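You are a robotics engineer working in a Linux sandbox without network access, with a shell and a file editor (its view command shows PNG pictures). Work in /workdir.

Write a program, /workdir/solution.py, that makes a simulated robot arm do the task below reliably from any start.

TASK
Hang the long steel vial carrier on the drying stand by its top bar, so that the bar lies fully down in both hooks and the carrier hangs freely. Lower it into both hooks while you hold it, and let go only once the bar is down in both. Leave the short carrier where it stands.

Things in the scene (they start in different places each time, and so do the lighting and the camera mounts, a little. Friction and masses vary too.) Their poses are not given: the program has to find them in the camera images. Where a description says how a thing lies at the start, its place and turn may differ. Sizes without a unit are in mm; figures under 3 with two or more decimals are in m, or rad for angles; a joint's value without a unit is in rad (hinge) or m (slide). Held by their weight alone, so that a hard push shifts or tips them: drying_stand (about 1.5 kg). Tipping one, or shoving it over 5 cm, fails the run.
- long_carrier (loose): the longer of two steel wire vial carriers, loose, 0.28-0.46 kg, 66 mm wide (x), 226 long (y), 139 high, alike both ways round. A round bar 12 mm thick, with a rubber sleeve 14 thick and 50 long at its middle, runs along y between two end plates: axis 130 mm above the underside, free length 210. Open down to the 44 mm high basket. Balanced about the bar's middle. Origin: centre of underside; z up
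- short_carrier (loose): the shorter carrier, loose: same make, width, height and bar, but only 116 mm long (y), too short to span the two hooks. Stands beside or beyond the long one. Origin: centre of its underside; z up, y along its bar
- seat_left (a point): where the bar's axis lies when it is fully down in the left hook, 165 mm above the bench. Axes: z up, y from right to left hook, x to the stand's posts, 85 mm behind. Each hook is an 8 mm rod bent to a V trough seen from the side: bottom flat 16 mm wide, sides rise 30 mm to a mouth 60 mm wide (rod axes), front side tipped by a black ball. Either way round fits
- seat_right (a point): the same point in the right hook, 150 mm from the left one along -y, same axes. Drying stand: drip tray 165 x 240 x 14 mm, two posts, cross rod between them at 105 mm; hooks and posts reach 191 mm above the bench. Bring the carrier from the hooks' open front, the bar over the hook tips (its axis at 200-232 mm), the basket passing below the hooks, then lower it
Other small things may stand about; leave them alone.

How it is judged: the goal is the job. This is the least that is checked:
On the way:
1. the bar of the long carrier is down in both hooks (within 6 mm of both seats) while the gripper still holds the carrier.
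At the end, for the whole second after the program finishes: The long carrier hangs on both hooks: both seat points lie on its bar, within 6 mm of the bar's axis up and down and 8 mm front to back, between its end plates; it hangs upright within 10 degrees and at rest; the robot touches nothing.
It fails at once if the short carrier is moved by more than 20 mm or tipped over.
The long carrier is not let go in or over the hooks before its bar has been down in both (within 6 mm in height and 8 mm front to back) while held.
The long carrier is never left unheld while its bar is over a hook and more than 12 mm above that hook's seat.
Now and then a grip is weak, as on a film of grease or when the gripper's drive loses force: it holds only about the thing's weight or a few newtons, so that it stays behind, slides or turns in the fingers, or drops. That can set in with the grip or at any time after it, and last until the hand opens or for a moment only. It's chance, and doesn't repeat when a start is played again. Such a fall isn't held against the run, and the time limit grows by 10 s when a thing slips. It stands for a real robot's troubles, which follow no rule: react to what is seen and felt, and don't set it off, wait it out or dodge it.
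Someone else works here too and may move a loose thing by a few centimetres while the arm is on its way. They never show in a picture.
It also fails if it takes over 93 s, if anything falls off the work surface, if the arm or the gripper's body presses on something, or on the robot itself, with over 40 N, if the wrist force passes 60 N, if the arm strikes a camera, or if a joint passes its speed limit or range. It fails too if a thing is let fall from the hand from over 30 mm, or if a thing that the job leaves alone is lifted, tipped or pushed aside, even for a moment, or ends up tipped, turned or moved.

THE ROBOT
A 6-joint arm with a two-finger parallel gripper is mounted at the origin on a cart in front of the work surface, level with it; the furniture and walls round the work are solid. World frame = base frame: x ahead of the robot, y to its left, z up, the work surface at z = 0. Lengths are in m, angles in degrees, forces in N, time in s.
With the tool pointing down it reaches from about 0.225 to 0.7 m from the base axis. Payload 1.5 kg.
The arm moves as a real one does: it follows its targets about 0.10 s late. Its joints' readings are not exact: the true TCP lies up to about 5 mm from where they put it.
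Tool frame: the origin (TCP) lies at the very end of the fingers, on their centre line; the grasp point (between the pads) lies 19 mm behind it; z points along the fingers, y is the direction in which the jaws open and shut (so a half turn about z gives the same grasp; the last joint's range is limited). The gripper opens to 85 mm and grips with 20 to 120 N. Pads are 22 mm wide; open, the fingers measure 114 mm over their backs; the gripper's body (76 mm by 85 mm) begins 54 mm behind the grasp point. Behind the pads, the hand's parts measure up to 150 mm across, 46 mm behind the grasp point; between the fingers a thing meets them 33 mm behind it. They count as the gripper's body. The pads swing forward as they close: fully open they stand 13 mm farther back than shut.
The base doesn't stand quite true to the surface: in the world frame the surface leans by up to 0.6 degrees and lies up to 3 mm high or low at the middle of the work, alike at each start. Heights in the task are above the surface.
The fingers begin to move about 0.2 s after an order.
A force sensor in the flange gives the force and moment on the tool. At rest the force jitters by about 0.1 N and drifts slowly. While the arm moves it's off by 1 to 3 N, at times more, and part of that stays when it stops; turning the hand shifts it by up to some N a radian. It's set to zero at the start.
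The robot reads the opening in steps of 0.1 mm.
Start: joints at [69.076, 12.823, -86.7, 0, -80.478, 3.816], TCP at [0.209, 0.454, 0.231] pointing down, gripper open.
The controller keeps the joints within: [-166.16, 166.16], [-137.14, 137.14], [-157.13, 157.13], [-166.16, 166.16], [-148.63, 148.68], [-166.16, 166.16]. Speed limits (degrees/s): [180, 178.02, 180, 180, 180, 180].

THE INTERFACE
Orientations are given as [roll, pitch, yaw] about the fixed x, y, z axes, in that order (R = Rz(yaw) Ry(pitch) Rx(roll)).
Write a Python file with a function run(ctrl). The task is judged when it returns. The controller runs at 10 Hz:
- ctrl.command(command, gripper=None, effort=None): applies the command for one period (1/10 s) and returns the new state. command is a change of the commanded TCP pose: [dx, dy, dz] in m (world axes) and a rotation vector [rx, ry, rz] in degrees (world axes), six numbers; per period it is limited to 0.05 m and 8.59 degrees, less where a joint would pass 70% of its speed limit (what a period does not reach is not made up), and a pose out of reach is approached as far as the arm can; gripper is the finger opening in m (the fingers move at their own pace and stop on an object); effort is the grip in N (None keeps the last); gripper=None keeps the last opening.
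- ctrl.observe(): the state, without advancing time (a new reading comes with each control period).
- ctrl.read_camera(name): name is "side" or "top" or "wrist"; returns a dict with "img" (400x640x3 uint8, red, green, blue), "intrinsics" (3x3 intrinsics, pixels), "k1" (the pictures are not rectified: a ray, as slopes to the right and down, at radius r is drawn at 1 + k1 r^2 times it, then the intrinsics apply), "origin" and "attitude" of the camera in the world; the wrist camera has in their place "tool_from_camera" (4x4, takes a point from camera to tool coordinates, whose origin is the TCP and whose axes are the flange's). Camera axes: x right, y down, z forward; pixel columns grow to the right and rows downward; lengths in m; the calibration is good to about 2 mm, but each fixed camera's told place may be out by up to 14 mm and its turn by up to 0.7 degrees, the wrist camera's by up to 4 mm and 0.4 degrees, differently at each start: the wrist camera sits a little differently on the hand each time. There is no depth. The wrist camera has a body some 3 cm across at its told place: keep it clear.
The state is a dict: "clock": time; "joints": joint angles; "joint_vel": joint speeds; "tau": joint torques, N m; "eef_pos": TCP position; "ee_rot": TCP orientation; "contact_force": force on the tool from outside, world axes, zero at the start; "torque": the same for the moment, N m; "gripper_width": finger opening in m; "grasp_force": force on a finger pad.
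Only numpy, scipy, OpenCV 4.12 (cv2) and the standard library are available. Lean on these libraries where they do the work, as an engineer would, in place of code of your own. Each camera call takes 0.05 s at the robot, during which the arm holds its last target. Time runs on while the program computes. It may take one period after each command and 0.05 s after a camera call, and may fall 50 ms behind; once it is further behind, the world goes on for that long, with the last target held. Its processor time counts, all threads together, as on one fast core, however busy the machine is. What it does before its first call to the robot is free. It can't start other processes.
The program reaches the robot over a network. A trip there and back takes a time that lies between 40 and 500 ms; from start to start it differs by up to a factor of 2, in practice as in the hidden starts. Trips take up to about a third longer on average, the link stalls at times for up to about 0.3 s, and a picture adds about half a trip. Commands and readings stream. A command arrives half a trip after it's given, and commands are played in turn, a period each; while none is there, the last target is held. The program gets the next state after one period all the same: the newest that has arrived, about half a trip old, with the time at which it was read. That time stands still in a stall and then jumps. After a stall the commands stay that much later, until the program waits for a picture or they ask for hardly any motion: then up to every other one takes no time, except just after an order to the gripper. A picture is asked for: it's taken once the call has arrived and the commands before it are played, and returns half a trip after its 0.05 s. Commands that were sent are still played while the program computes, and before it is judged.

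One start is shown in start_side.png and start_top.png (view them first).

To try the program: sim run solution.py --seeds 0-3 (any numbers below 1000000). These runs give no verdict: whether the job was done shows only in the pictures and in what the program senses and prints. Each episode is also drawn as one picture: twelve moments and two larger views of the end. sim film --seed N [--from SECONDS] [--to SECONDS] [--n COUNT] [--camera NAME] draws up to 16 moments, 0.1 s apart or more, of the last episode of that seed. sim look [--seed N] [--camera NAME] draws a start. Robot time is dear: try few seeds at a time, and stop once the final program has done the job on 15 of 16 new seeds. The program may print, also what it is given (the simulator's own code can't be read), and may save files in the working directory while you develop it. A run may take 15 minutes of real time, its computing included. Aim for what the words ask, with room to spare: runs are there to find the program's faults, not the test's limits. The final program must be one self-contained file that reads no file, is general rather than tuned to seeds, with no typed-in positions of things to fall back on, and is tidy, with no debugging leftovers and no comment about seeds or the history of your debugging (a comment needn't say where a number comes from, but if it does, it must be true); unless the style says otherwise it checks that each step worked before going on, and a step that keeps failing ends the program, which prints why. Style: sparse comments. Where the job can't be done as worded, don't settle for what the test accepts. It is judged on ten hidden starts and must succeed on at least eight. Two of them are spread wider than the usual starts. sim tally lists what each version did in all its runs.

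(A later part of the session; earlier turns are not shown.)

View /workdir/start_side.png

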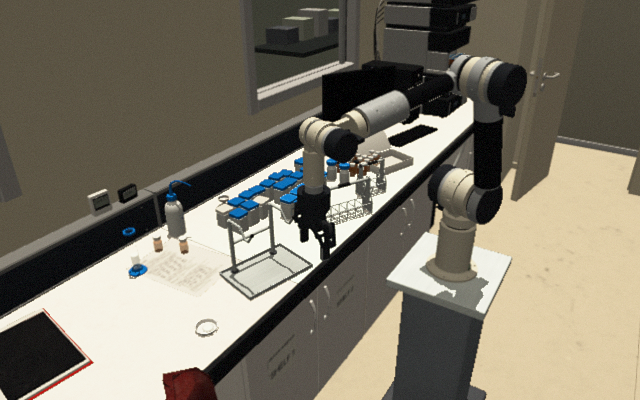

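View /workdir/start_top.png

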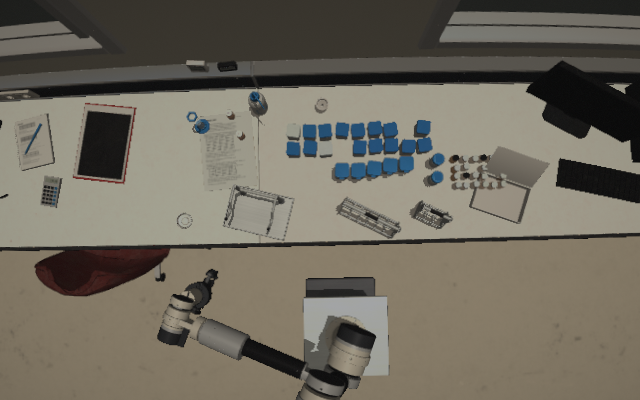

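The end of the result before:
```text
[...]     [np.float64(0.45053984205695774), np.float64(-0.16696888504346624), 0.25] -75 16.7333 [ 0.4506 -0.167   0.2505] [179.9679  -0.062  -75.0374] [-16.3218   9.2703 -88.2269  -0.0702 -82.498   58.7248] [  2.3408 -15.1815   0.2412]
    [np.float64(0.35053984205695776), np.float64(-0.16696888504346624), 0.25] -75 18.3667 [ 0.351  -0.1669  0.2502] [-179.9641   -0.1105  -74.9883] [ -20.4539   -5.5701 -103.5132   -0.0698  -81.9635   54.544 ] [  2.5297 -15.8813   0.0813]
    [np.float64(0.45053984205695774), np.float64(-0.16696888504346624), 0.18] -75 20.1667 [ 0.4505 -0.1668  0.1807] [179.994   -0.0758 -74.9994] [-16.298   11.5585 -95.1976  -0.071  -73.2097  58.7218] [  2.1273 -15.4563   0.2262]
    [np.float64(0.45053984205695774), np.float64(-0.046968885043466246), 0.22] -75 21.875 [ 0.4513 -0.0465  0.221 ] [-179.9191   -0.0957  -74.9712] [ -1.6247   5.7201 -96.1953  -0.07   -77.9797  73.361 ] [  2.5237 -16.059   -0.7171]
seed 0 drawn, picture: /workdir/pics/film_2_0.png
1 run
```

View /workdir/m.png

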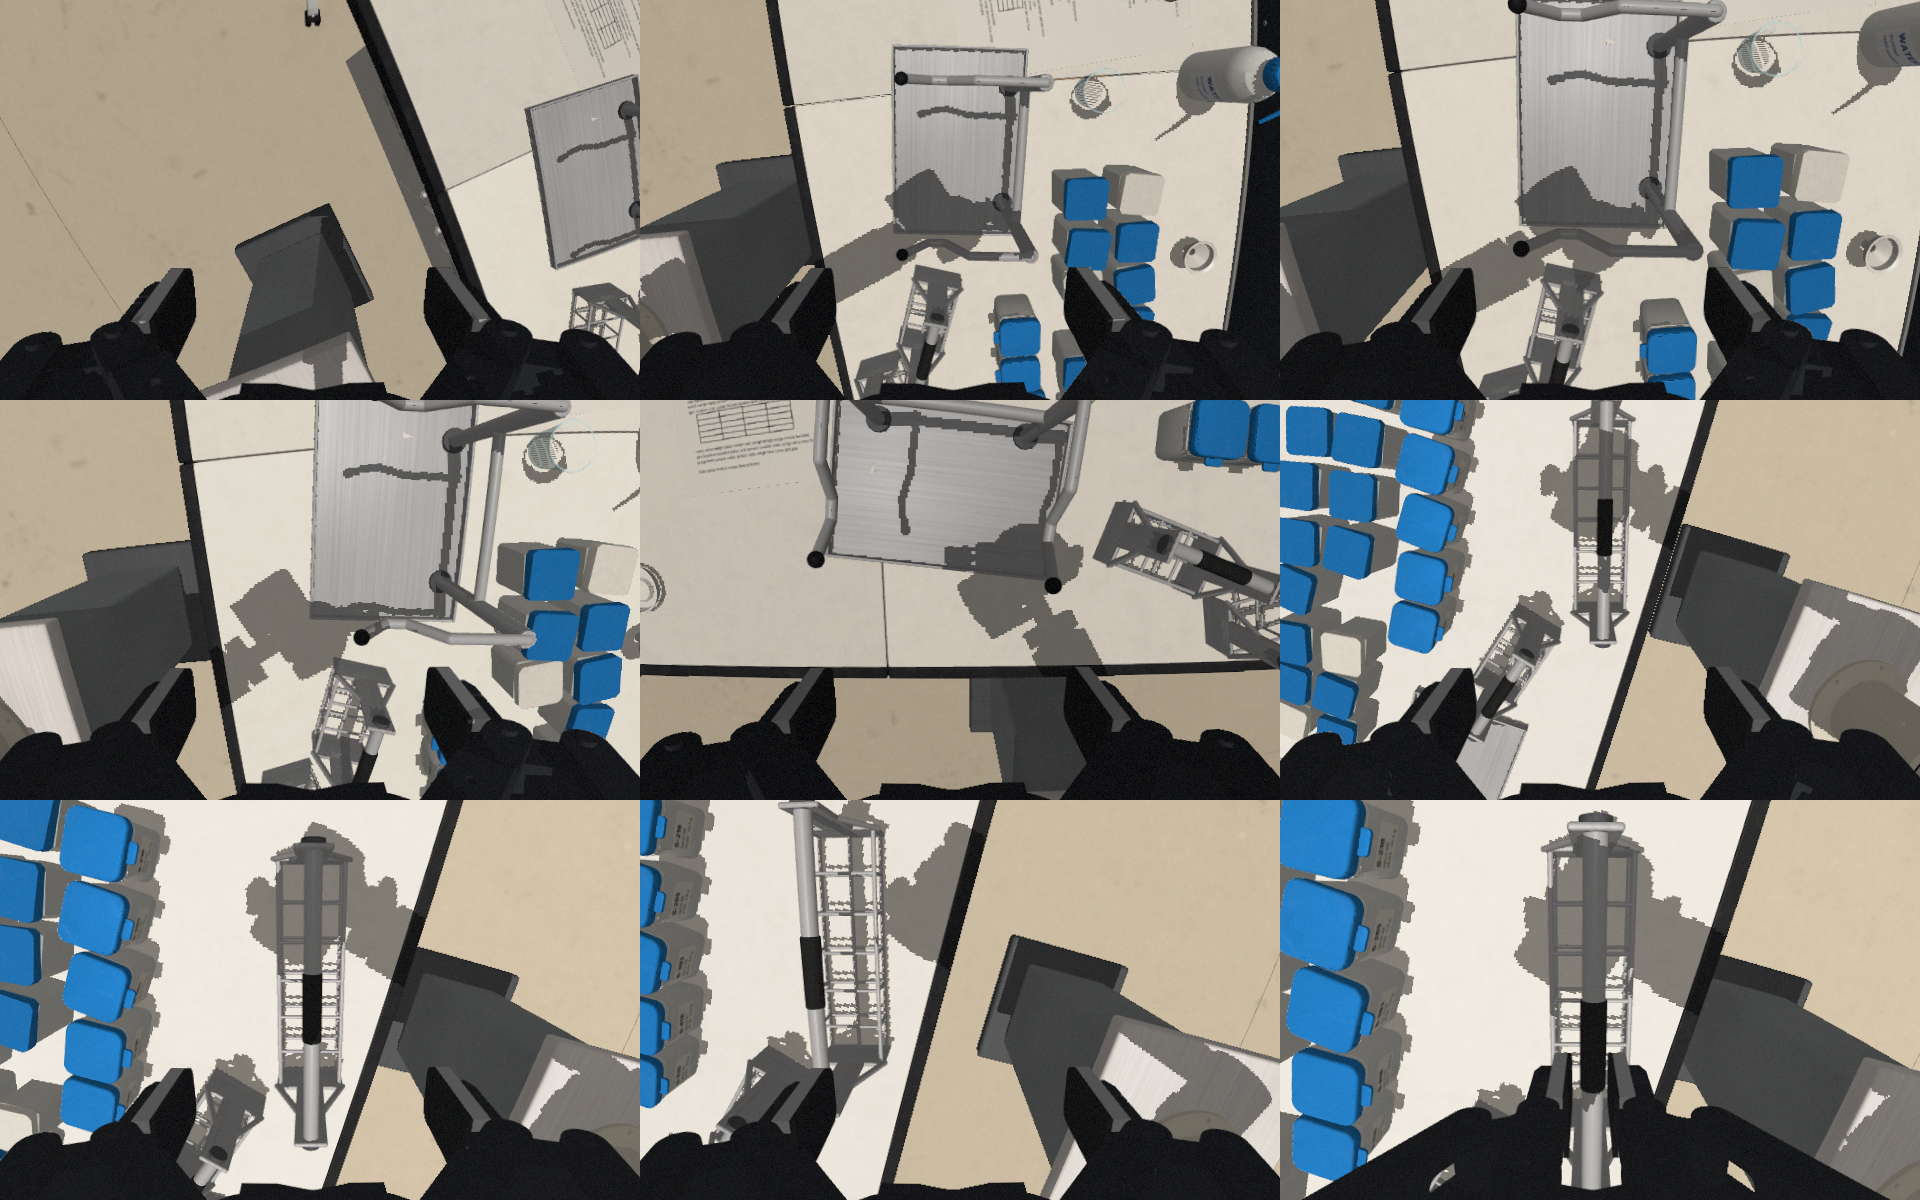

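```bash
cd /workdir; cat > a1.py <<'E'
import pickle,cv2,numpy as np
from scipy.spatial.transform import Rotation as Ro
np.set_printoptions(precision=4,suppress=True)
D,L=pickle.load(open('d/p1.pkl','rb'))
def pose(c):
    if 'origin' in c: return c['origin'],Ro.from_euler('xyz',c['attitude'],degrees=True).as_matrix()
    R=Ro.from_euler('xyz',c['s']['ee_rot'],degrees=True).as_matrix();T=c['tool_from_camera']
    return c['s']['eef_pos']+R@T[:3,3],R@T[:3,:3]
def ray(c,uv):
    p=cv2.undistortPoints(np.float64([[uv]]),c['intrinsics'],np.array([c['k1'],0,0,0]))[0,0]
    o,R=pose(c);r=R@np.r_[p,1];return o,r/np.linalg.norm(r)
def tri(obs):
    A=0;b=0;rs=[ray(D[i],uv) for i,uv in obs]
    for o,r in rs: M=np.eye(3)-np.outer(r,r);A=A+M;b=b+M@o
    p=np.linalg.solve(A,b);return p,np.array([np.linalg.norm(np.cross(p-o,r)) for o,r in rs])
def cen(i,uv):
    g=D[i]['img'].max(2);n,l,s,c=cv2.connectedComponentsWithStats(cv2.morphologyEx((g<42).astype('u1'),cv2.MORPH_OPEN,np.ones((3,3))));k=l[uv[1],uv[0]];print(i,s[k],c[k],np.percentile(g[l==k],[10,50,90]));return i,c[k]
a=tri([cen(3,(261,78)),cen(6,(176,159))]);b=tri([cen(3,(262,254)),cen(4,(241,248)),cen(5,(361,237)),cen(6,(413,185))]);print(a,b,np.linalg.norm(a[0]-b[0]))
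print('post top',tri([(3,(392,257)),(4,(416,251)),(5,(529,239))]))
print('foot',tri([(3,(362,202)),(4,(370,188)),(5,(440,181)),(6,(385,37))]))
print('corner FR',tri([(3,(254,231)),(4,(238,224)),(5,(310,218))]))
print('corner FL',tri([(3,(252,44)),(2,(525,109))]))
print('corner BR',tri([(3,(372,234)),(4,(384,228)),(5,(452,221))]))
print(tri([cen(7,(325,125)),cen(8,(312,210)),cen(9,(172,172)),cen(10,(313,240))]))
cv2.imwrite('m.png',np.vstack([np.hstack([cv2.resize(D[0]['img'][130:263,215:428],(960,600),interpolation=cv2.INTER_CUBIC),cv2.resize(D[1]['img'][160:293,200:413],(960,600),interpolation=cv2.INTER_CUBIC)]),np.hstack([cv2.resize(D[i]['img'],(960,600),interpolation=cv2.INTER_CUBIC) for i in (9,11)])])[...,::-1])
for P,s in L[:60]: print(round(s['clock'],2),P,s['eef_pos'],s['contact_force'])
E
python3 a1.py
```

View /workdir/m.png

```bash
cd /workdir; mkdir -p tops; for s in $(seq 0 47); do f=$(sim look --seed $s --camera top | awk '{print $2}'); cp $f tops/$s.png; done; python3 -c "
import cv2,numpy as np
C=[cv2.imread(f'tops/{i}.png')[110:280,170:490] for i in range(48)]
cv2.imwrite('m2.png',np.vstack([np.hstack(C[i:i+6]) for i in range(0,48,6)]))"
```

View /workdir/m2.png

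```text
3 [255  72  12  13 130] [260.6385  78.1385] [17. 23. 32.]
6 [168 151  16  16 209] [175.5215 158.8325] [13.  20.  28.2]
3 [257 249  11  11 100] [261.94 254.21] [ 7. 16. 22.]
4 [233 241  16  16 193] [240.7409 248.2902] [ 8. 15. 21.]
5 [354 230  16  15 187] [361.3155 236.7754] [10. 17. 24.]
6 [405 177  16  17 221] [412.552  184.9774] [ 6. 13. 21.]
(array([0.5174, 0.3319, 0.194 ]), array([0.001, 0.001])) (array([0.5008, 0.1865, 0.1904]), array([0.001 , 0.0016, 0.0008, 0.002 ])) 0.146452423656367
post top (array([0.6163, 0.1704, 0.1831]), array([0.0004, 0.0004, 0.0004]))
foot (array([0.61  , 0.1738, 0.0142]), array([0.0015, 0.0021, 0.0012, 0.0031]))
corner FR (array([0.4643, 0.144 , 0.0133]), array([0.0016, 0.0012, 0.0005]))
corner FL (array([ 0.4885,  0.3806, -0.0029]), array([0.002, 0.002]))
corner BR (array([0.6244, 0.1246, 0.0102]), array([0.0016, 0.0016, 0.0001]))
7 [317  99  16  57 801] [324.5231 126.362 ] [16. 21. 25.]
8 [ 303  174   19   70 1255] [311.6733 208.0191] [17. 22. 27.]
9 [ 160  137   25   72 1300] [172.5977 171.4862] [26. 35. 39.]
10 [ 301  202   26   91 2203] [312.8661 246.005 ] [18. 22. 27.]
(array([ 0.4454, -0.1565,  0.1312]), array([0.0008, 0.0003, 0.0003, 0.0005]))
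1.3 [0.2091 0.4539 0.2371] [0.2091 0.4539 0.2307] [ 0.174  -0.1291 -0.0069]
1.37 [0.2091 0.4539 0.2551] [0.2091 0.4539 0.2307] [-0.2538  0.4688  0.1713]
1.47 [0.2091 0.4539 0.281 ] [0.2091 0.4539 0.2307] [-0.0202  0.1811  0.1434]
1.61 [0.2091 0.4539 0.3097] [0.2091 0.4539 0.2307] [0.1125 0.0772 0.0998]
1.71 [0.2091 0.4539 0.3357] [0.2091 0.4539 0.2307] [0.1441 0.0445 0.1565]
1.81 [0.2091 0.4539 0.3536] [0.2087 0.4527 0.2345] [-0.1002  0.15   -2.0804]
1.85 [0.2091 0.4539 0.36  ] [0.2086 0.4525 0.24  ] [ 0.3991  0.0937 -1.7899]
1.95 [0.2091 0.4539 0.36  ] [0.2089 0.4532 0.2605] [ 0.9105  0.4776 -1.3551]
2.02 [0.2091 0.4539 0.36  ] [0.209  0.4536 0.278 ] [-0.2602  0.1842 -0.5468]
2.12 [0.2091 0.4539 0.36  ] [0.2092 0.4541 0.3065] [-0.7729 -0.0347  0.4119]
2.32 [0.2091 0.4539 0.36  ] [0.2093 0.4542 0.3546] [-0.1842  0.5044  1.526 ]
3.08 [0.2112 0.4526 0.36  ] [0.2092 0.4541 0.3606] [ 0.2989  0.0523 -0.3319]
3.14 [0.2174 0.4489 0.36  ] [0.2092 0.4541 0.3605] [ 0.4427  0.119  -0.1916]
3.23 [0.2276 0.4428 0.36  ] [0.2092 0.4541 0.3605] [ 0.4686 -0.0494 -0.2519]
3.41 [0.2415 0.4345 0.36  ] [0.2092 0.4541 0.3605] [ 0.0391 -0.1263 -0.3518]
3.48 [0.2587 0.4242 0.36  ] [0.2092 0.4541 0.3605] [ 0.4552  0.0358 -0.0958]
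3.53 [0.2789 0.4122 0.36  ] [0.2097 0.4539 0.3605] [-0.2631  0.8354 -0.538 ]
3.63 [0.3015 0.3986 0.36  ] [0.2145 0.4516 0.3605] [-1.2847  0.1354 -1.0731]
3.73 [0.3261 0.384  0.36  ] [0.2231 0.4475 0.3605] [-0.9013 -0.0649 -0.3403]
3.88 [0.3519 0.3686 0.36  ] [0.2414 0.4371 0.3603] [-0.5132  0.7526 -0.208 ]
4.0 [0.3784 0.3527 0.36  ] [0.2581 0.4269 0.3603] [-0.1165  0.2418 -0.272 ]
4.1 [0.4048 0.3369 0.36  ] [0.2648 0.4224 0.3603] [-2.0248  0.5544 -0.0928]
4.21 [0.4307 0.3215 0.36  ] [0.2842 0.4096 0.3603] [-0.4555  0.4051 -0.0336]
4.31 [0.4552 0.3068 0.36  ] [0.3067 0.3947 0.3606] [-1.3931  0.2806 -0.8629]
4.33 [0.4778 0.2933 0.36  ] [0.3108 0.3923 0.3607] [-2.294   0.3247 -0.3189]
4.42 [0.498  0.2812 0.36  ] [0.3359 0.3772 0.3612] [-1.9709  0.5117 -0.0601]
4.58 [0.5153 0.2709 0.36  ] [0.3752 0.3538 0.3613] [-1.8462  0.6614 -0.8231]
4.7 [0.5292 0.2626 0.36  ] [0.4081 0.3341 0.3614] [-2.4062 -0.1361  0.3011]
4.8 [0.5393 0.2566 0.36  ] [0.4337 0.3188 0.3615] [-2.31    0.1474 -0.6485]
4.87 [0.5455 0.2529 0.36  ] [0.4501 0.309  0.3615] [-2.2093 -0.2316  0.0863]
4.97 [0.5476 0.2516 0.36  ] [0.473  0.2953 0.3615] [-2.1156  0.061   0.4198]
5.1 [0.5476 0.2516 0.36  ] [0.4999 0.2793 0.3615] [-3.5061  0.2958 -0.891 ]
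5.13 [0.5476 0.2516 0.36  ] [0.5059 0.2757 0.3614] [-3.5812 -0.2405 -0.97  ]
5.22 [0.5476 0.2516 0.36  ] [0.5203 0.2671 0.3613] [-2.0039 -0.2098 -0.1932]
5.39 [0.5476 0.2516 0.36  ] [0.5389 0.256  0.361 ] [-2.9043  0.3375 -0.4762]
6.12 [0.5476 0.2478 0.3524] [0.5477 0.2517 0.3605] [-3.2289  0.5153 -0.6161]
6.13 [0.5476 0.2378 0.3324] [0.5477 0.2517 0.3604] [-3.355   0.4315 -0.4679]
6.23 [0.5476 0.2254 0.3076] [0.5478 0.2517 0.3605] [-3.2967  0.4148 -0.3042]
6.43 [0.5476 0.2154 0.2876] [0.5478 0.2518 0.3605] [-3.238   0.3892 -0.3706]
6.46 [0.5476 0.2116 0.28  ] [0.5478 0.2517 0.3605] [-3.1692  0.3291 -0.6391]
6.56 [0.5476 0.2116 0.28  ] [0.5479 0.2504 0.3583] [-4.096  -0.2665  0.3713]
6.72 [0.5476 0.2116 0.28  ] [0.5489 0.2386 0.3304] [-2.3675  0.3051  0.8238]
6.79 [0.5476 0.2116 0.28  ] [0.5482 0.2305 0.3151] [-2.7545 -0.7528 -1.9934]
6.83 [0.5476 0.2116 0.28  ] [0.5471 0.2273 0.3096] [-2.3992 -0.9168 -2.0428]
7.78 [0.54   0.2116 0.28  ] [0.5478 0.2116 0.2806] [-2.4999  0.2428 -0.8876]
7.85 [0.52   0.2116 0.28  ] [0.5478 0.2116 0.2806] [-2.7033  0.0626 -0.5834]
7.95 [0.4952 0.2116 0.28  ] [0.5478 0.2116 0.2806] [-2.4071  0.3055 -0.4665]
8.07 [0.4752 0.2116 0.28  ] [0.5478 0.2116 0.2806] [-2.2659  0.4449 -0.3988]
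8.18 [0.4676 0.2116 0.28  ] [0.5475 0.2115 0.2804] [-2.0045  0.3215 -0.1152]
8.31 [0.4676 0.2116 0.28  ] [0.5384 0.2098 0.2792] [-1.984  -0.0928  0.0148]
8.41 [0.4676 0.2116 0.28  ] [0.5188 0.2095 0.2788] [-2.3649 -0.1871 -0.1016]
8.46 [0.4676 0.2116 0.28  ] [0.5069 0.2094 0.2792] [-4.1716  0.4649 -0.2956]
8.56 [0.4676 0.2116 0.28  ] [0.4898 0.2095 0.2808] [-2.4292  0.0395  0.4293]
9.38 [0.4678 0.2119 0.28  ] [0.4676 0.2117 0.2815] [-2.7277  0.2215 -0.0209]
9.45 [0.4682 0.2128 0.28  ] [0.4676 0.2118 0.2812] [-3.1339 -0.0914 -0.2328]
9.57 [0.4689 0.2143 0.28  ] [0.4677 0.2118 0.2806] [-2.9866 -0.1737 -0.2661]
9.65 [0.4699 0.2163 0.28  ] [0.4677 0.2118 0.2805] [-3.1576 -0.5472  0.0842]
9.75 [0.4712 0.2188 0.28  ] [0.4677 0.2118 0.2804] [-3.346  -0.6105 -0.1213]
9.88 [0.4726 0.2216 0.28  ] [0.4676 0.212  0.2802] [-2.9897 -0.5266 -0.0836]
9.97 [0.4742 0.2248 0.28  ] [0.4674 0.2124 0.2793] [-3.3475 -0.1401  0.1055]
```

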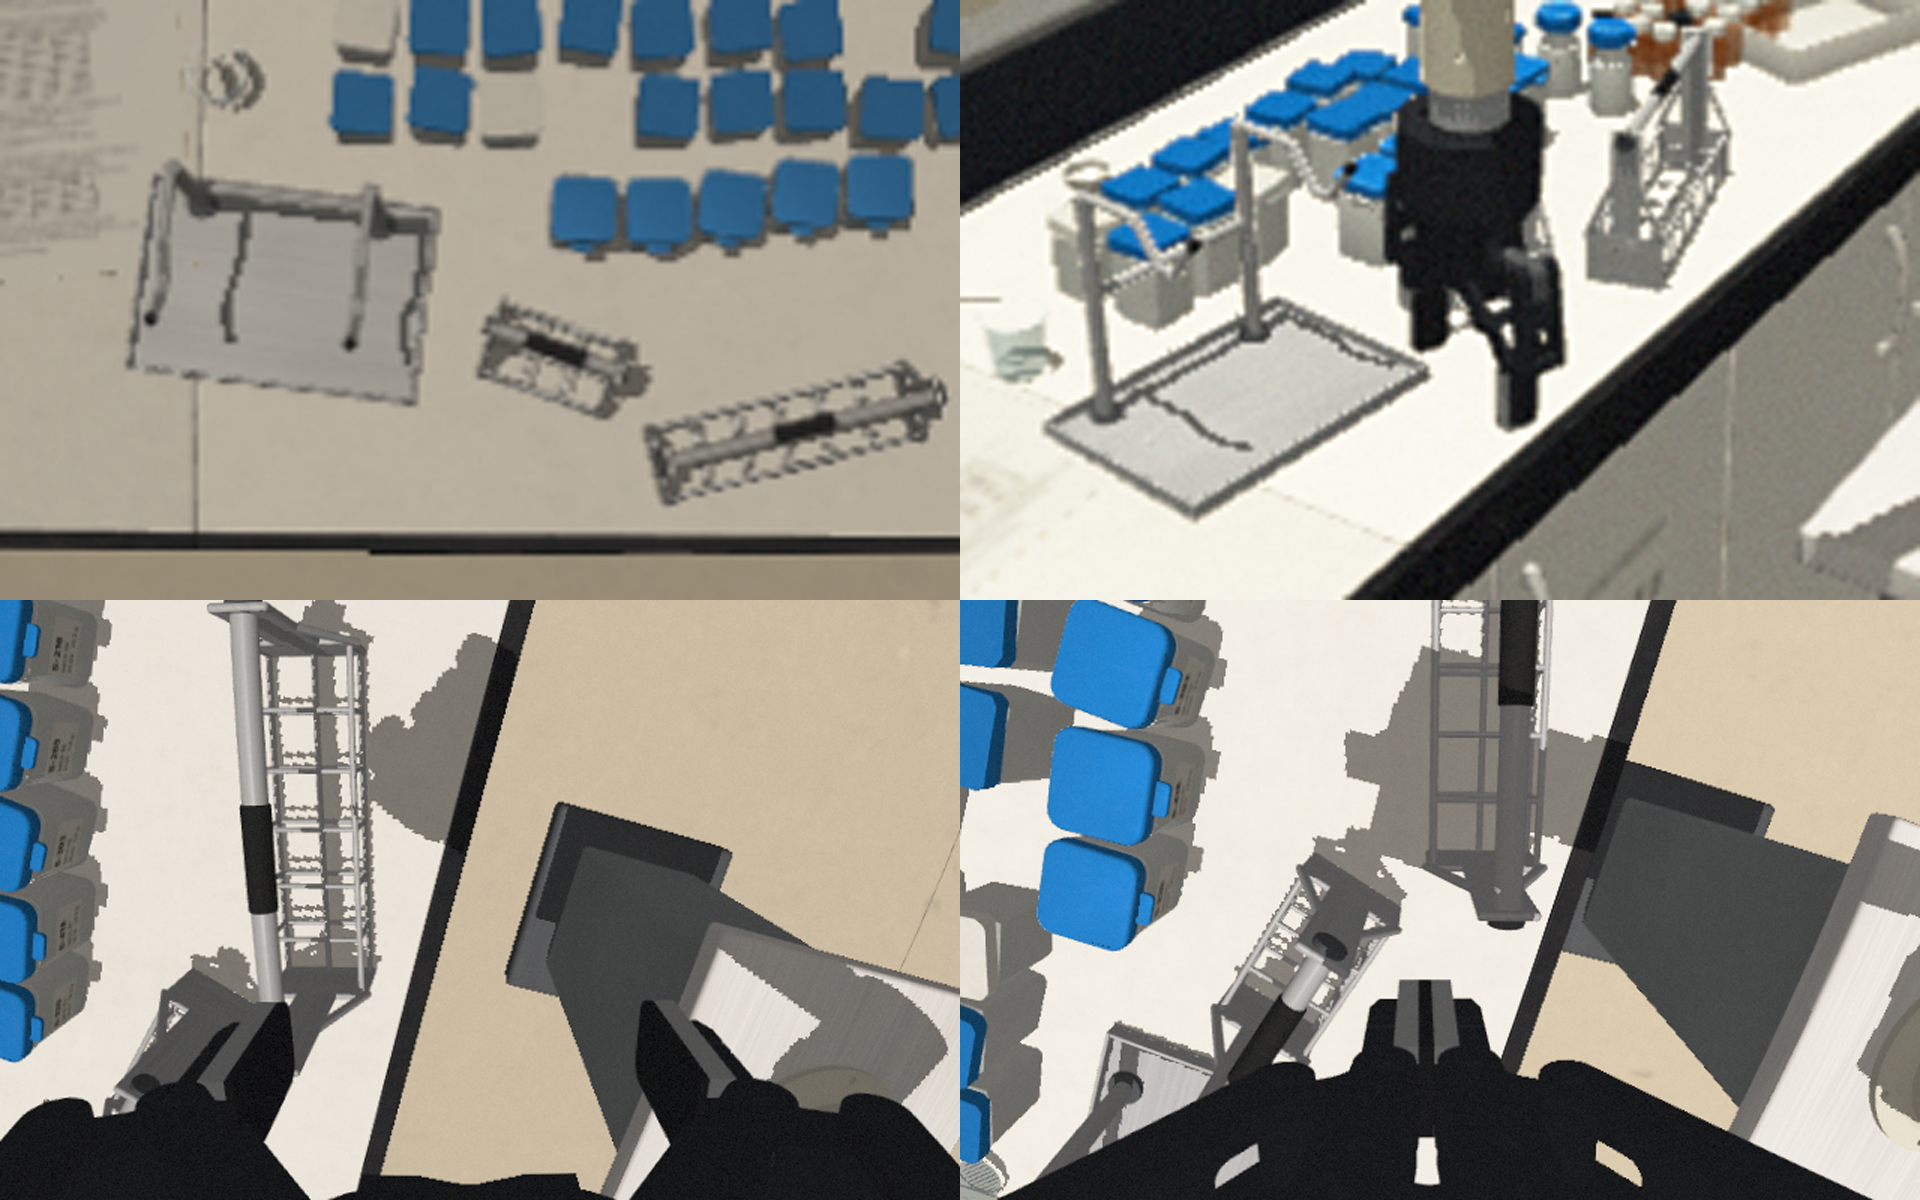

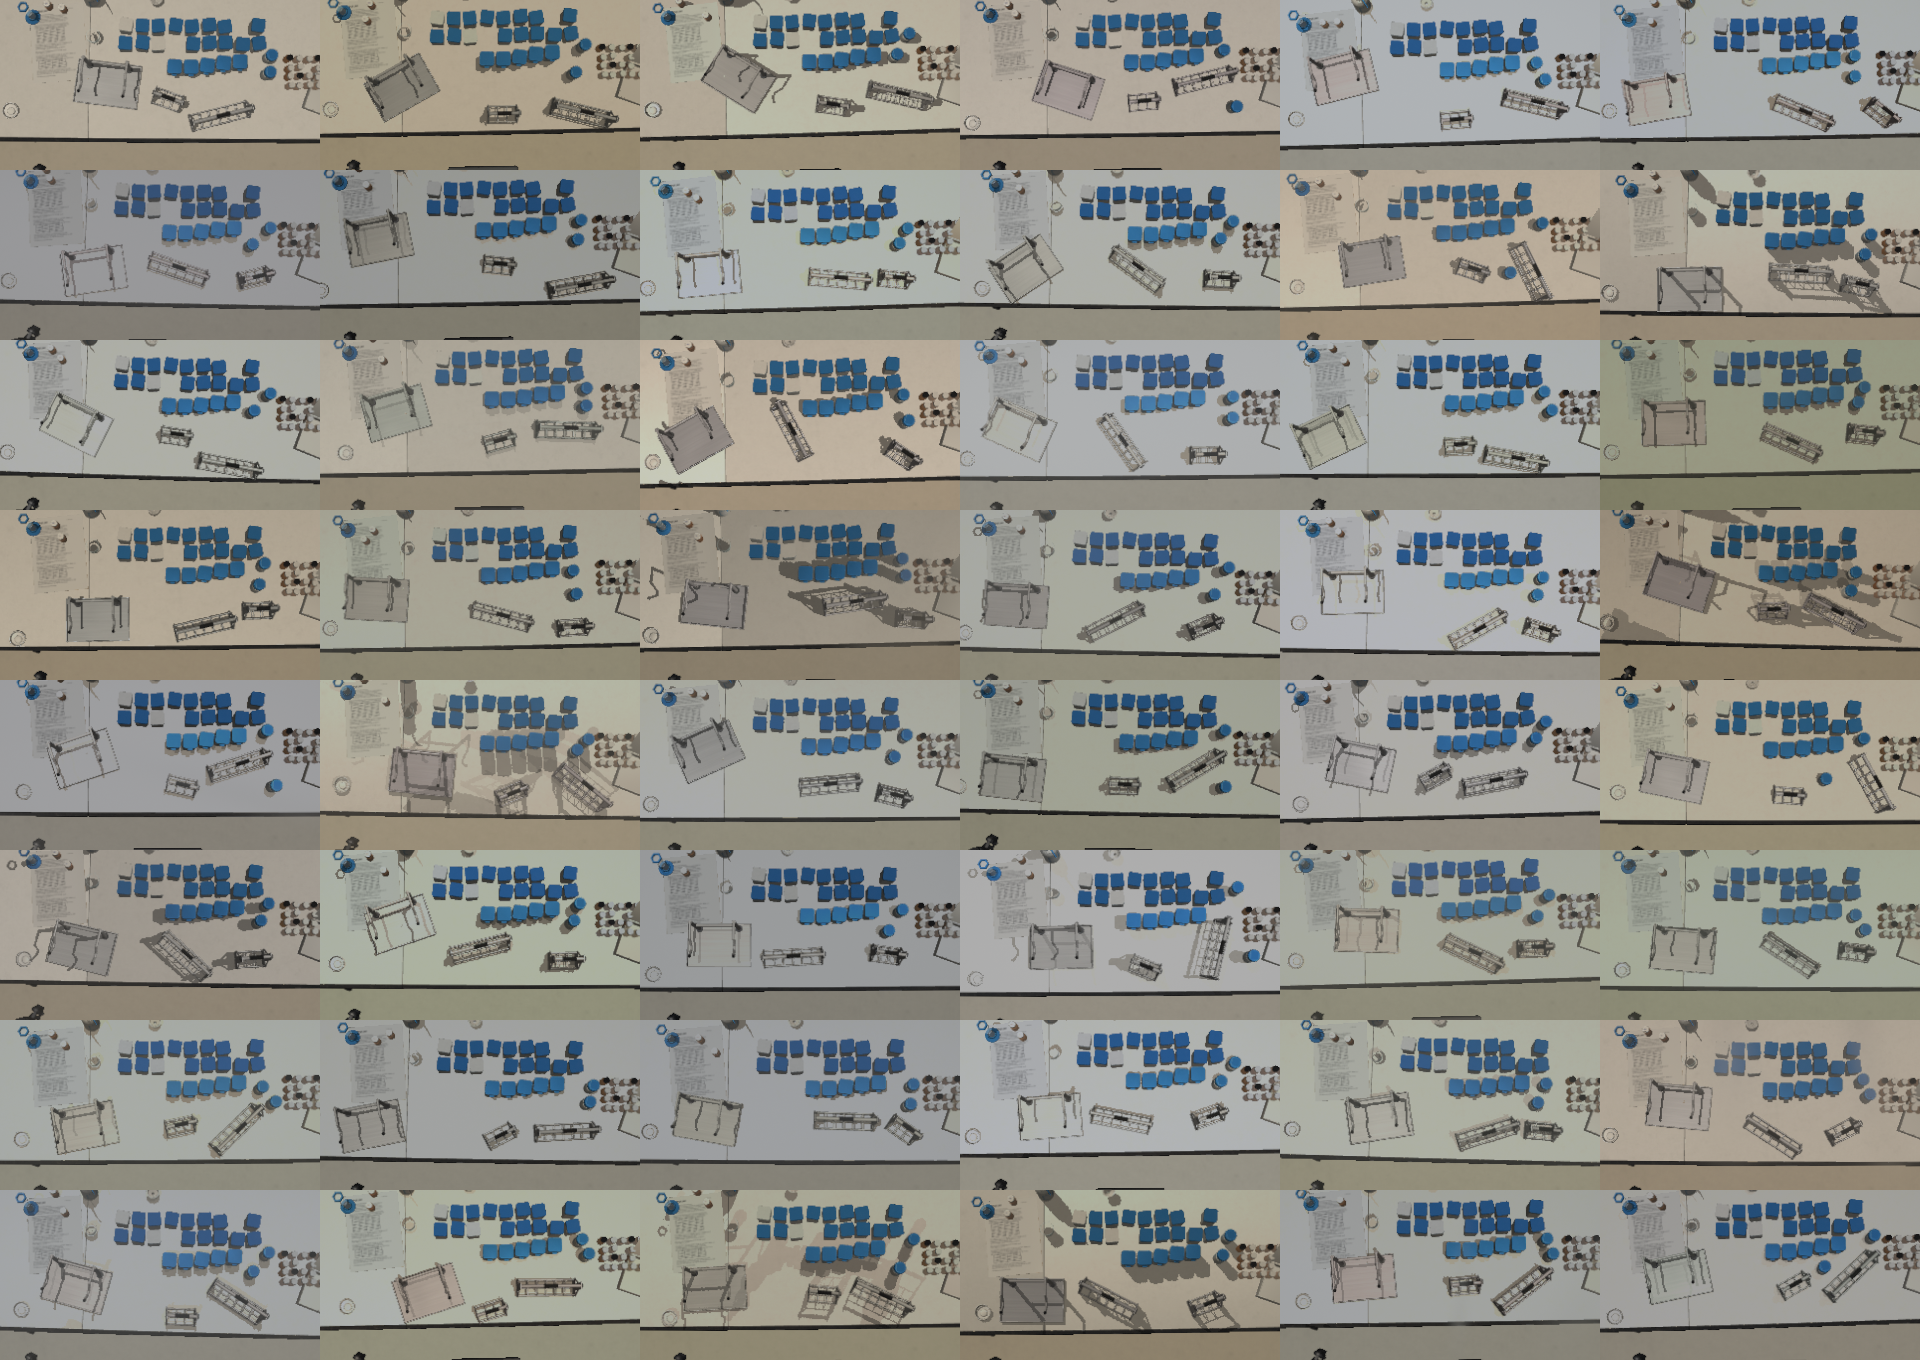

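```bash
cd /workdir; cat > vis.py <<'E'
"""Hang the long vial carrier on the drying stand by its top bar."""
from dataclasses import dataclass
from itertools import combinations

import cv2
import numpy as np
from scipy.ndimage import uniform_filter1d
from scipy.spatial.transform import Rotation

cv2.setNumThreads(1)

BAR_Z = 0.130
SLEEVE_LENGTH, SLEEVE_WIDTH = 0.050, 0.014
CARRIER_HALF = np.array([0.113, 0.033])
SEAT_Z, ENTRY_Z, CARRY_Z = 0.165, 0.216, 0.300
BALL_SIZE = 0.012
# Stand frame: on the bench midway below the seats, x to the posts.
BALLS = np.array([[-0.030, 0.075, 0.185], [-0.030, -0.075, 0.185]])
TRAY_FRONT, TRAY_BACK, TRAY_SIDE = -0.060, 0.105, 0.120
UP = np.array([0.0, 0.0, 1.0])
CELL = 0.004


class StepFailed(Exception):
    pass


def turn(yaw):
    return Rotation.from_euler("z", yaw, degrees=True)


def heading(v):
    return np.degrees(np.arctan2(v[1], v[0]))


def wrap(angle, period=360):
    return (angle + period / 2) % period - period / 2


@dataclass
class Frame:
    pos: np.ndarray
    yaw: float

    def world(self, p):
        return self.pos + turn(self.yaw).apply(p)

    def local(self, p):
        return turn(-self.yaw).apply(p - self.pos)


class View:
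    """A picture with the pose of the camera that took it."""

    def __init__(self, shot, state):
        self.value = shot["img"].max(axis=2).astype(np.float32)
        self.K, self.k1 = np.asarray(shot["intrinsics"]), shot["k1"]
        self.tcp = np.array(state["eef_pos"])
        self.tool = Rotation.from_euler("xyz", state["ee_rot"], degrees=True)
        if "tool_from_camera" in shot:
            mount = np.array(shot["tool_from_camera"])
            self.origin = self.tcp + self.tool.apply(mount[:3, 3])
            self.R = self.tool.as_matrix() @ mount[:3, :3]
        else:
            self.origin = np.array(shot["origin"])
            self.R = Rotation.from_euler("xyz", shot["attitude"], degrees=True).as_matrix()

    def project(self, points):
        p = (points - self.origin) @ self.R
        slope = np.clip(p[..., :2] / p[..., 2:], -1.2, 1.2)
        slope = slope * (1 + self.k1 * (slope ** 2).sum(axis=-1, keepdims=True))
        return slope @ self.K[:2, :2].T + self.K[:2, 2]

    def rays(self, pixels):
        pixels = np.asarray(pixels, float).reshape(-1, 1, 2)
        slope = cv2.undistortPoints(pixels, self.K, np.array([self.k1, 0, 0, 0]))[:, 0]
        rays = np.c_[slope, np.ones(len(slope))] @ self.R.T
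        return rays / np.linalg.norm(rays, axis=1, keepdims=True)

    def at_height(self, rays, z):
        return self.origin + rays * (z - self.origin[2]) / rays[..., 2:]

    def sample(self, grid):
        """Log brightness at a 2-D grid of world points."""
        uv = self.project(grid).astype(np.float32)
        return np.log(cv2.remap(self.value, uv, None, cv2.INTER_LINEAR,
                                borderMode=cv2.BORDER_REPLICATE) + 8)


# ---- Rough poses from the top camera

def reach_grid(z):
    x, y = np.meshgrid(np.arange(0.15, 0.85, CELL), np.arange(-0.8, 0.8, CELL))
    return np.dstack([x, y, np.full_like(x, z)])


def patch_mean(image, yaw, x0, x1, y0, y1):
    """Mean over a rectangle given in a frame turned by yaw, for every cell as its origin."""
    n = int(np.hypot(max(-x0, x1), max(-y0, y1)) / CELL) + 1
    x, y = np.meshgrid(*[np.arange(-n, n + 1) * CELL] * 2)
    c, s = np.cos(np.radians(yaw)), np.sin(np.radians(yaw))
    u, v = c * x + s * y, c * y - s * x
    kernel = np.clip(np.min([u - x0, x1 - u, v - y0, y1 - v], axis=0) / CELL + 0.5, 0, 1)
    return cv2.filter2D(image, -1, (kernel / kernel.sum()).astype(np.float32))


def best_frames(scores, yaws, grid, count):
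    score = np.max(scores, axis=0)
    radius = np.linalg.norm(grid[..., :2], axis=2)
    score[(radius < 0.25) | (radius > 0.76)] = -np.inf
    found = []
    for _ in range(count):
        cell = np.unravel_index(score.argmax(), score.shape)
        yaw = yaws[np.argmax([s[cell] for s in scores])]
        found.append((score[cell], Frame(grid[cell].copy(), float(yaw))))
        score[np.linalg.norm(grid - grid[cell], axis=2) < 0.06] = -np.inf
    return found


def spot_stand(top):
    """Match the tray's outline and the two black balls."""
    tray = top.sample(reach_grid(0.012))
    gx, gy = cv2.Sobel(tray, -1, 1, 0), cv2.Sobel(tray, -1, 0, 1)
    dots = cv2.morphologyEx(top.sample(reach_grid(BALLS[0, 2])), cv2.MORPH_BLACKHAT, np.ones((5, 5)))
    dots = cv2.dilate(np.minimum(dots, 1), np.ones((3, 3)))
    yaws, scores, e = np.arange(-78, 79, 3), [], 0.005
    for yaw in yaws:
        c, s = float(np.cos(np.radians(yaw))), float(np.sin(np.radians(yaw)))
        gu, gv = abs(c * gx + s * gy), abs(c * gy - s * gx)
        edge = (gu - gv) / (gu + gv + 0.3)
        sides = [patch_mean(edge, yaw, x - e, x + e, -TRAY_SIDE, TRAY_SIDE)
                 for x in (TRAY_FRONT, TRAY_BACK)]
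        sides += [patch_mean(-edge, yaw, TRAY_FRONT, TRAY_BACK, y - e, y + e)
                  for y in (-TRAY_SIDE, TRAY_SIDE)]
        balls = [patch_mean(dots, yaw, x - e, x + e, y - e, y + e) for x, y, _ in BALLS]
        scores.append(np.mean(sides, axis=0) + np.min(sides, axis=0) + 0.3 * np.min(balls, axis=0))
    return [(score, frame) for score, frame in best_frames(scores, yaws, reach_grid(0), 3) if score > 0.25]


def strip(frame, along, across, dz=0.0):
    u, v = np.meshgrid(along, across, indexing="ij")
    return frame.world(np.c_[u.ravel(), v.ravel(), np.full(u.size, dz)]).reshape(*u.shape, 3)


def spot_sleeves(top):
    """Black sleeves (x along the bar), the one over the longest basket first."""
    grid = reach_grid(BAR_Z)
    image = top.sample(grid)
    yaws, scores = np.arange(0, 180, 6), []
    for yaw in yaws:
        around = [patch_mean(image, yaw, *box) for box in (
            (-0.025, 0.025, 0.010, 0.018), (-0.025, 0.025, -0.018, -0.010),
            (0.029, 0.045, -0.005, 0.005), (-0.045, -0.029, -0.005, 0.005))]
        inside = [patch_mean(image, yaw, x - 0.007, x + 0.007, -0.004, 0.004) for x in (-0.014, 0, 0.014)]
        scores.append(np.min(around, axis=0) - np.max(inside, axis=0))

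    def wires(frame):
        along, across = np.arange(0.070, 0.105, CELL), np.arange(-0.036, 0.037, CELL)
        return min(abs(np.diff(top.sample(strip(frame, end * along, across, -0.09)))).mean()
                   for end in (-1, 1))

    found = best_frames(scores, yaws, grid, 4)
    return [(s, f, wires(f)) for s, f in found]
E
cat > t1.py <<'E'
from vis import *
import pickle,time
D,L=pickle.load(open('d/p1.pkl','rb'));C=[]
for i in range(48):
    im=cv2.imread(f'tops/{i}.png');c=dict(D[0],img=im[...,::-1]);v=View(c,c['s'])
    t=time.process_time();S=spot_stand(v);t1=time.process_time();Q=spot_sleeves(v);t2=time.process_time()
    print(i,'%.2f %.2f'%(t1-t,t2-t1),['%.2f'%s for s,f in S],S[0][1].pos.round(2),S[0][1].yaw,['%.2f/%.2f'%(s,w) for s,f,w in Q])
    for p in v.project(S[0][1].world(BALLS)): cv2.circle(im,tuple(p.round().astype(int)),4,(0,0,255))
    Q=sorted([q for q in Q if q[0]>.35*Q[0][0]],key=lambda q:-q[2]);f=Q[0][1]
    cv2.polylines(im,[v.project(f.world([[-.1,0,0],[.1,0,0]])).round().astype(int)],0,(0,255,0))
    C.append(im[110:280,170:490])
cv2.imwrite('m2.png',np.vstack([np.hstack(C[i:i+6]) for i in range(0,48,6)]))
E
python3 t1.py
```

View /workdir/m2.png

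```text
0 2.18 0.74 ['0.97', '0.41', '0.40'] [0.55 0.25 0.  ] -6.0 ['1.07/0.01', '1.03/0.13', '0.85/0.12', '0.84/0.11']
1 2.13 0.83 ['1.09', '0.50', '0.39'] [0.54 0.34 0.  ] 30.0 ['1.18/0.02', '1.05/0.13', '0.90/0.13', '0.89/0.01']
2 2.29 0.76 ['1.17', '0.51', '0.47'] [0.57 0.3  0.  ] -30.0 ['1.14/0.00', '1.08/0.13', '0.93/0.10', '0.90/0.13']
3 2.24 0.71 ['1.10', '0.53', '0.44'] [0.53 0.25 0.  ] -18.0 ['1.06/0.11', '1.02/0.00', '0.92/0.11', '0.90/0.01']
4 2.33 0.78 ['0.69', '0.43', '0.37'] [0.58 0.41 0.  ] 12.0 ['1.14/0.00', '1.02/0.14', '0.90/0.00', '0.86/0.10']
5 2.17 0.68 ['0.69', '0.53', '0.50'] [0.49 0.44 0.  ] 9.0 ['1.12/0.02', '1.08/0.02', '0.99/0.11', '0.82/0.00']
6 2.12 0.69 ['0.57', '0.48', '0.42'] [0.49 0.3  0.  ] 6.0 ['0.92/0.00', '0.71/0.06', '0.61/0.00', '0.59/0.00']
7 2.01 0.63 ['0.70', '0.46', '0.35'] [0.6  0.42 0.  ] 12.0 ['1.09/0.03', '1.08/0.17', '0.96/0.00', '0.87/0.12']
8 2.16 0.73 ['0.77', '0.50', '0.44'] [0.48 0.4  0.  ] 3.0 ['1.16/0.01', '1.10/0.10', '1.04/0.05', '0.82/0.12']
9 2.10 0.77 ['0.97', '0.72', '0.59'] [0.5 0.4 0. ] 33.0 ['1.12/0.03', '1.05/0.08', '1.03/0.00', '0.88/0.13']
10 2.22 0.76 ['0.81', '0.51', '0.45'] [0.52 0.3  0.  ] 9.0 ['0.86/0.11', '0.73/0.11', '0.69/0.01', '0.66/0.02']
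11 2.17 0.69 ['1.18', '0.45', '0.42'] [0.42 0.32 0.  ] 0.0 ['1.06/0.01', '1.06/0.05', '1.01/0.08', '0.92/0.15']
12 2.20 0.73 ['0.95', '0.56', '0.45'] [0.55 0.38 0.  ] -27.0 ['1.12/0.01', '1.12/0.12', '1.05/0.00', '0.92/0.00']
13 2.24 0.72 ['0.72', '0.38', '0.35'] [0.59 0.36 0.  ] 15.0 ['0.70/0.09', '0.66/0.00', '0.66/0.01', '0.61/0.07']
14 2.19 0.73 ['0.87', '0.37', '0.36'] [0.49 0.43 0.  ] 30.0 ['1.14/0.11', '1.01/0.11', '1.01/0.05', '0.98/0.00']
15 2.13 0.72 ['0.71', '0.66', '0.43'] [0.53 0.44 0.  ] -24.0 ['0.70/0.02', '0.70/0.06', '0.67/0.02', '0.58/0.07']
16 2.16 0.77 ['0.93', '0.65', '0.53'] [0.5  0.46 0.  ] 24.0 ['1.18/0.01', '1.10/0.10', '1.05/0.01', '0.76/0.00']
17 2.34 0.72 ['0.88', '0.34', '0.32'] [0.55 0.38 0.  ] 0.0 ['0.73/0.01', '0.62/0.08', '0.57/0.00', '0.56/0.08']
18 2.20 0.74 ['1.04', '0.57', '0.48'] [0.45 0.29 0.  ] 0.0 ['1.05/0.05', '0.98/0.11', '0.93/0.11', '0.89/0.14']
19 2.14 0.75 ['0.80', '0.58', '0.54'] [0.53 0.44 0.  ] -3.0 ['0.95/0.01', '0.82/0.11', '0.81/0.11', '0.70/0.10']
20 2.21 0.69 ['0.94', '0.49', '0.40'] [0.51 0.38 0.  ] -6.0 ['1.15/0.00', '0.88/0.13', '0.87/0.11', '0.83/0.13']
21 2.24 0.74 ['0.78', '0.37', '0.37'] [0.51 0.44 0.  ] -3.0 ['0.81/0.12', '0.80/0.13', '0.75/0.12', '0.70/0.10']
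22 2.22 0.76 ['0.84', '0.37', '0.36'] [0.55 0.38 0.  ] 3.0 ['1.15/0.10', '1.14/0.00', '1.10/0.01', '0.85/0.00']
23 2.17 0.70 ['0.92', '0.63', '0.41'] [0.59 0.36 0.  ] -18.0 ['0.97/0.02', '0.93/0.00', '0.90/0.02', '0.88/0.14']
24 2.14 0.72 ['0.67', '0.35', '0.34'] [0.57 0.34 0.  ] 18.0 ['1.15/0.10', '0.85/0.02', '0.69/0.10', '0.66/0.00']
25 2.07 0.73 ['0.76', '0.55', '0.52'] [0.52 0.27 0.  ] -6.0 ['0.66/0.08', '0.65/0.02', '0.58/0.07', '0.58/0.02']
26 2.13 0.70 ['0.97', '0.40', '0.40'] [0.6  0.39 0.  ] 24.0 ['0.69/0.09', '0.68/0.01', '0.67/0.00', '0.67/0.09']
27 1.96 0.71 ['1.05', '0.47', '0.43'] [0.5  0.46 0.  ] -6.0 ['1.13/0.00', '0.98/0.12', '0.88/0.00', '0.84/0.00']
28 2.17 0.74 ['0.88', '0.57', '0.43'] [0.55 0.36 0.  ] -12.0 ['1.17/0.13', '1.10/0.02', '1.02/0.02', '0.96/0.00']
29 1.90 0.64 ['0.93', '0.47', '0.44'] [0.5  0.38 0.  ] -12.0 ['1.09/0.00', '1.04/0.12', '1.04/0.02', '0.94/0.11']
30 1.84 0.67 ['0.89', '0.42', '0.42'] [0.5  0.35 0.  ] -15.0 ['0.87/0.06', '0.86/0.09', '0.73/0.01', '0.70/0.13']
31 2.28 0.74 ['0.90', '0.71', '0.58'] [0.59 0.35 0.  ] 18.0 ['1.07/0.00', '0.91/0.12', '0.84/0.10', '0.83/0.11']
32 2.17 0.72 ['0.99', '0.51', '0.51'] [0.51 0.36 0.  ] 0.0 ['1.10/0.10', '1.06/0.03', '0.92/0.01', '0.83/0.00']
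33 2.16 0.73 ['1.16', '0.39', '0.38'] [0.5  0.28 0.  ] 0.0 ['1.17/0.12', '1.00/0.00', '0.87/0.00', '0.85/0.11']
34 2.17 0.79 ['0.78', '0.38', '0.36'] [0.56 0.33 0.  ] -3.0 ['0.62/0.00', '0.60/0.09', '0.53/0.06', '0.51/0.08']
35 2.09 0.69 ['0.97', '0.53', '0.41'] [0.49 0.34 0.  ] -6.0 ['0.51/0.00', '0.51/0.00', '0.51/0.07', '0.50/0.07']
36 2.02 0.72 ['0.66', '0.39', '0.38'] [0.47 0.33 0.  ] 9.0 ['0.89/0.01', '0.75/0.07', '0.69/0.00', '0.66/0.00']
37 2.00 0.66 ['0.82', '0.39', '0.39'] [0.47 0.46 0.  ] 12.0 ['1.17/0.02', '1.00/0.13', '0.97/0.00', '0.77/0.08']
38 2.25 0.80 ['0.83', '0.43', '0.36'] [0.49 0.41 0.  ] -9.0 ['0.79/0.03', '0.68/0.00', '0.66/0.10', '0.65/0.01']
39 2.18 0.79 ['0.79', '0.37', '0.36'] [0.5  0.32 0.  ] 3.0 ['1.11/0.10', '1.09/0.00', '1.04/0.11', '1.03/0.01']
40 2.24 0.77 ['0.76', '0.50', '0.44'] [0.5  0.28 0.  ] 9.0 ['0.74/0.03', '0.69/0.07', '0.63/0.01', '0.61/0.00']
41 2.24 0.75 ['0.88', '0.38', '0.38'] [0.54 0.36 0.  ] -6.0 ['1.08/0.01', '0.77/0.11', '0.73/0.00', '0.68/0.11']
42 2.18 0.70 ['0.91', '0.52', '0.38'] [0.51 0.38 0.  ] -15.0 ['0.70/0.01', '0.70/0.08', '0.61/0.00', '0.60/0.00']
43 2.26 0.68 ['0.84', '0.41', '0.39'] [0.48 0.24 0.  ] 18.0 ['1.11/0.01', '0.97/0.00', '0.92/0.12', '0.88/0.09']
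44 2.20 0.72 ['0.99', '0.64', '0.49'] [0.49 0.37 0.  ] 3.0 ['1.09/0.10', '1.05/0.00', '0.98/0.00', '0.90/0.00']
45 2.17 0.72 ['1.17', '0.46', '0.42'] [0.45 0.38 0.  ] 0.0 ['1.02/0.00', '0.96/0.00', '0.93/0.13', '0.92/0.10']
46 2.10 0.72 ['0.67', '0.42', '0.40'] [0.54 0.34 0.  ] 3.0 ['1.08/0.13', '1.02/0.00', '0.96/0.09', '0.86/0.11']
47 1.98 0.68 ['0.64', '0.47', '0.45'] [0.54 0.36 0.  ] 12.0 ['1.07/0.12', '1.02/0.02', '1.00/0.00', '0.87/0.13']
```

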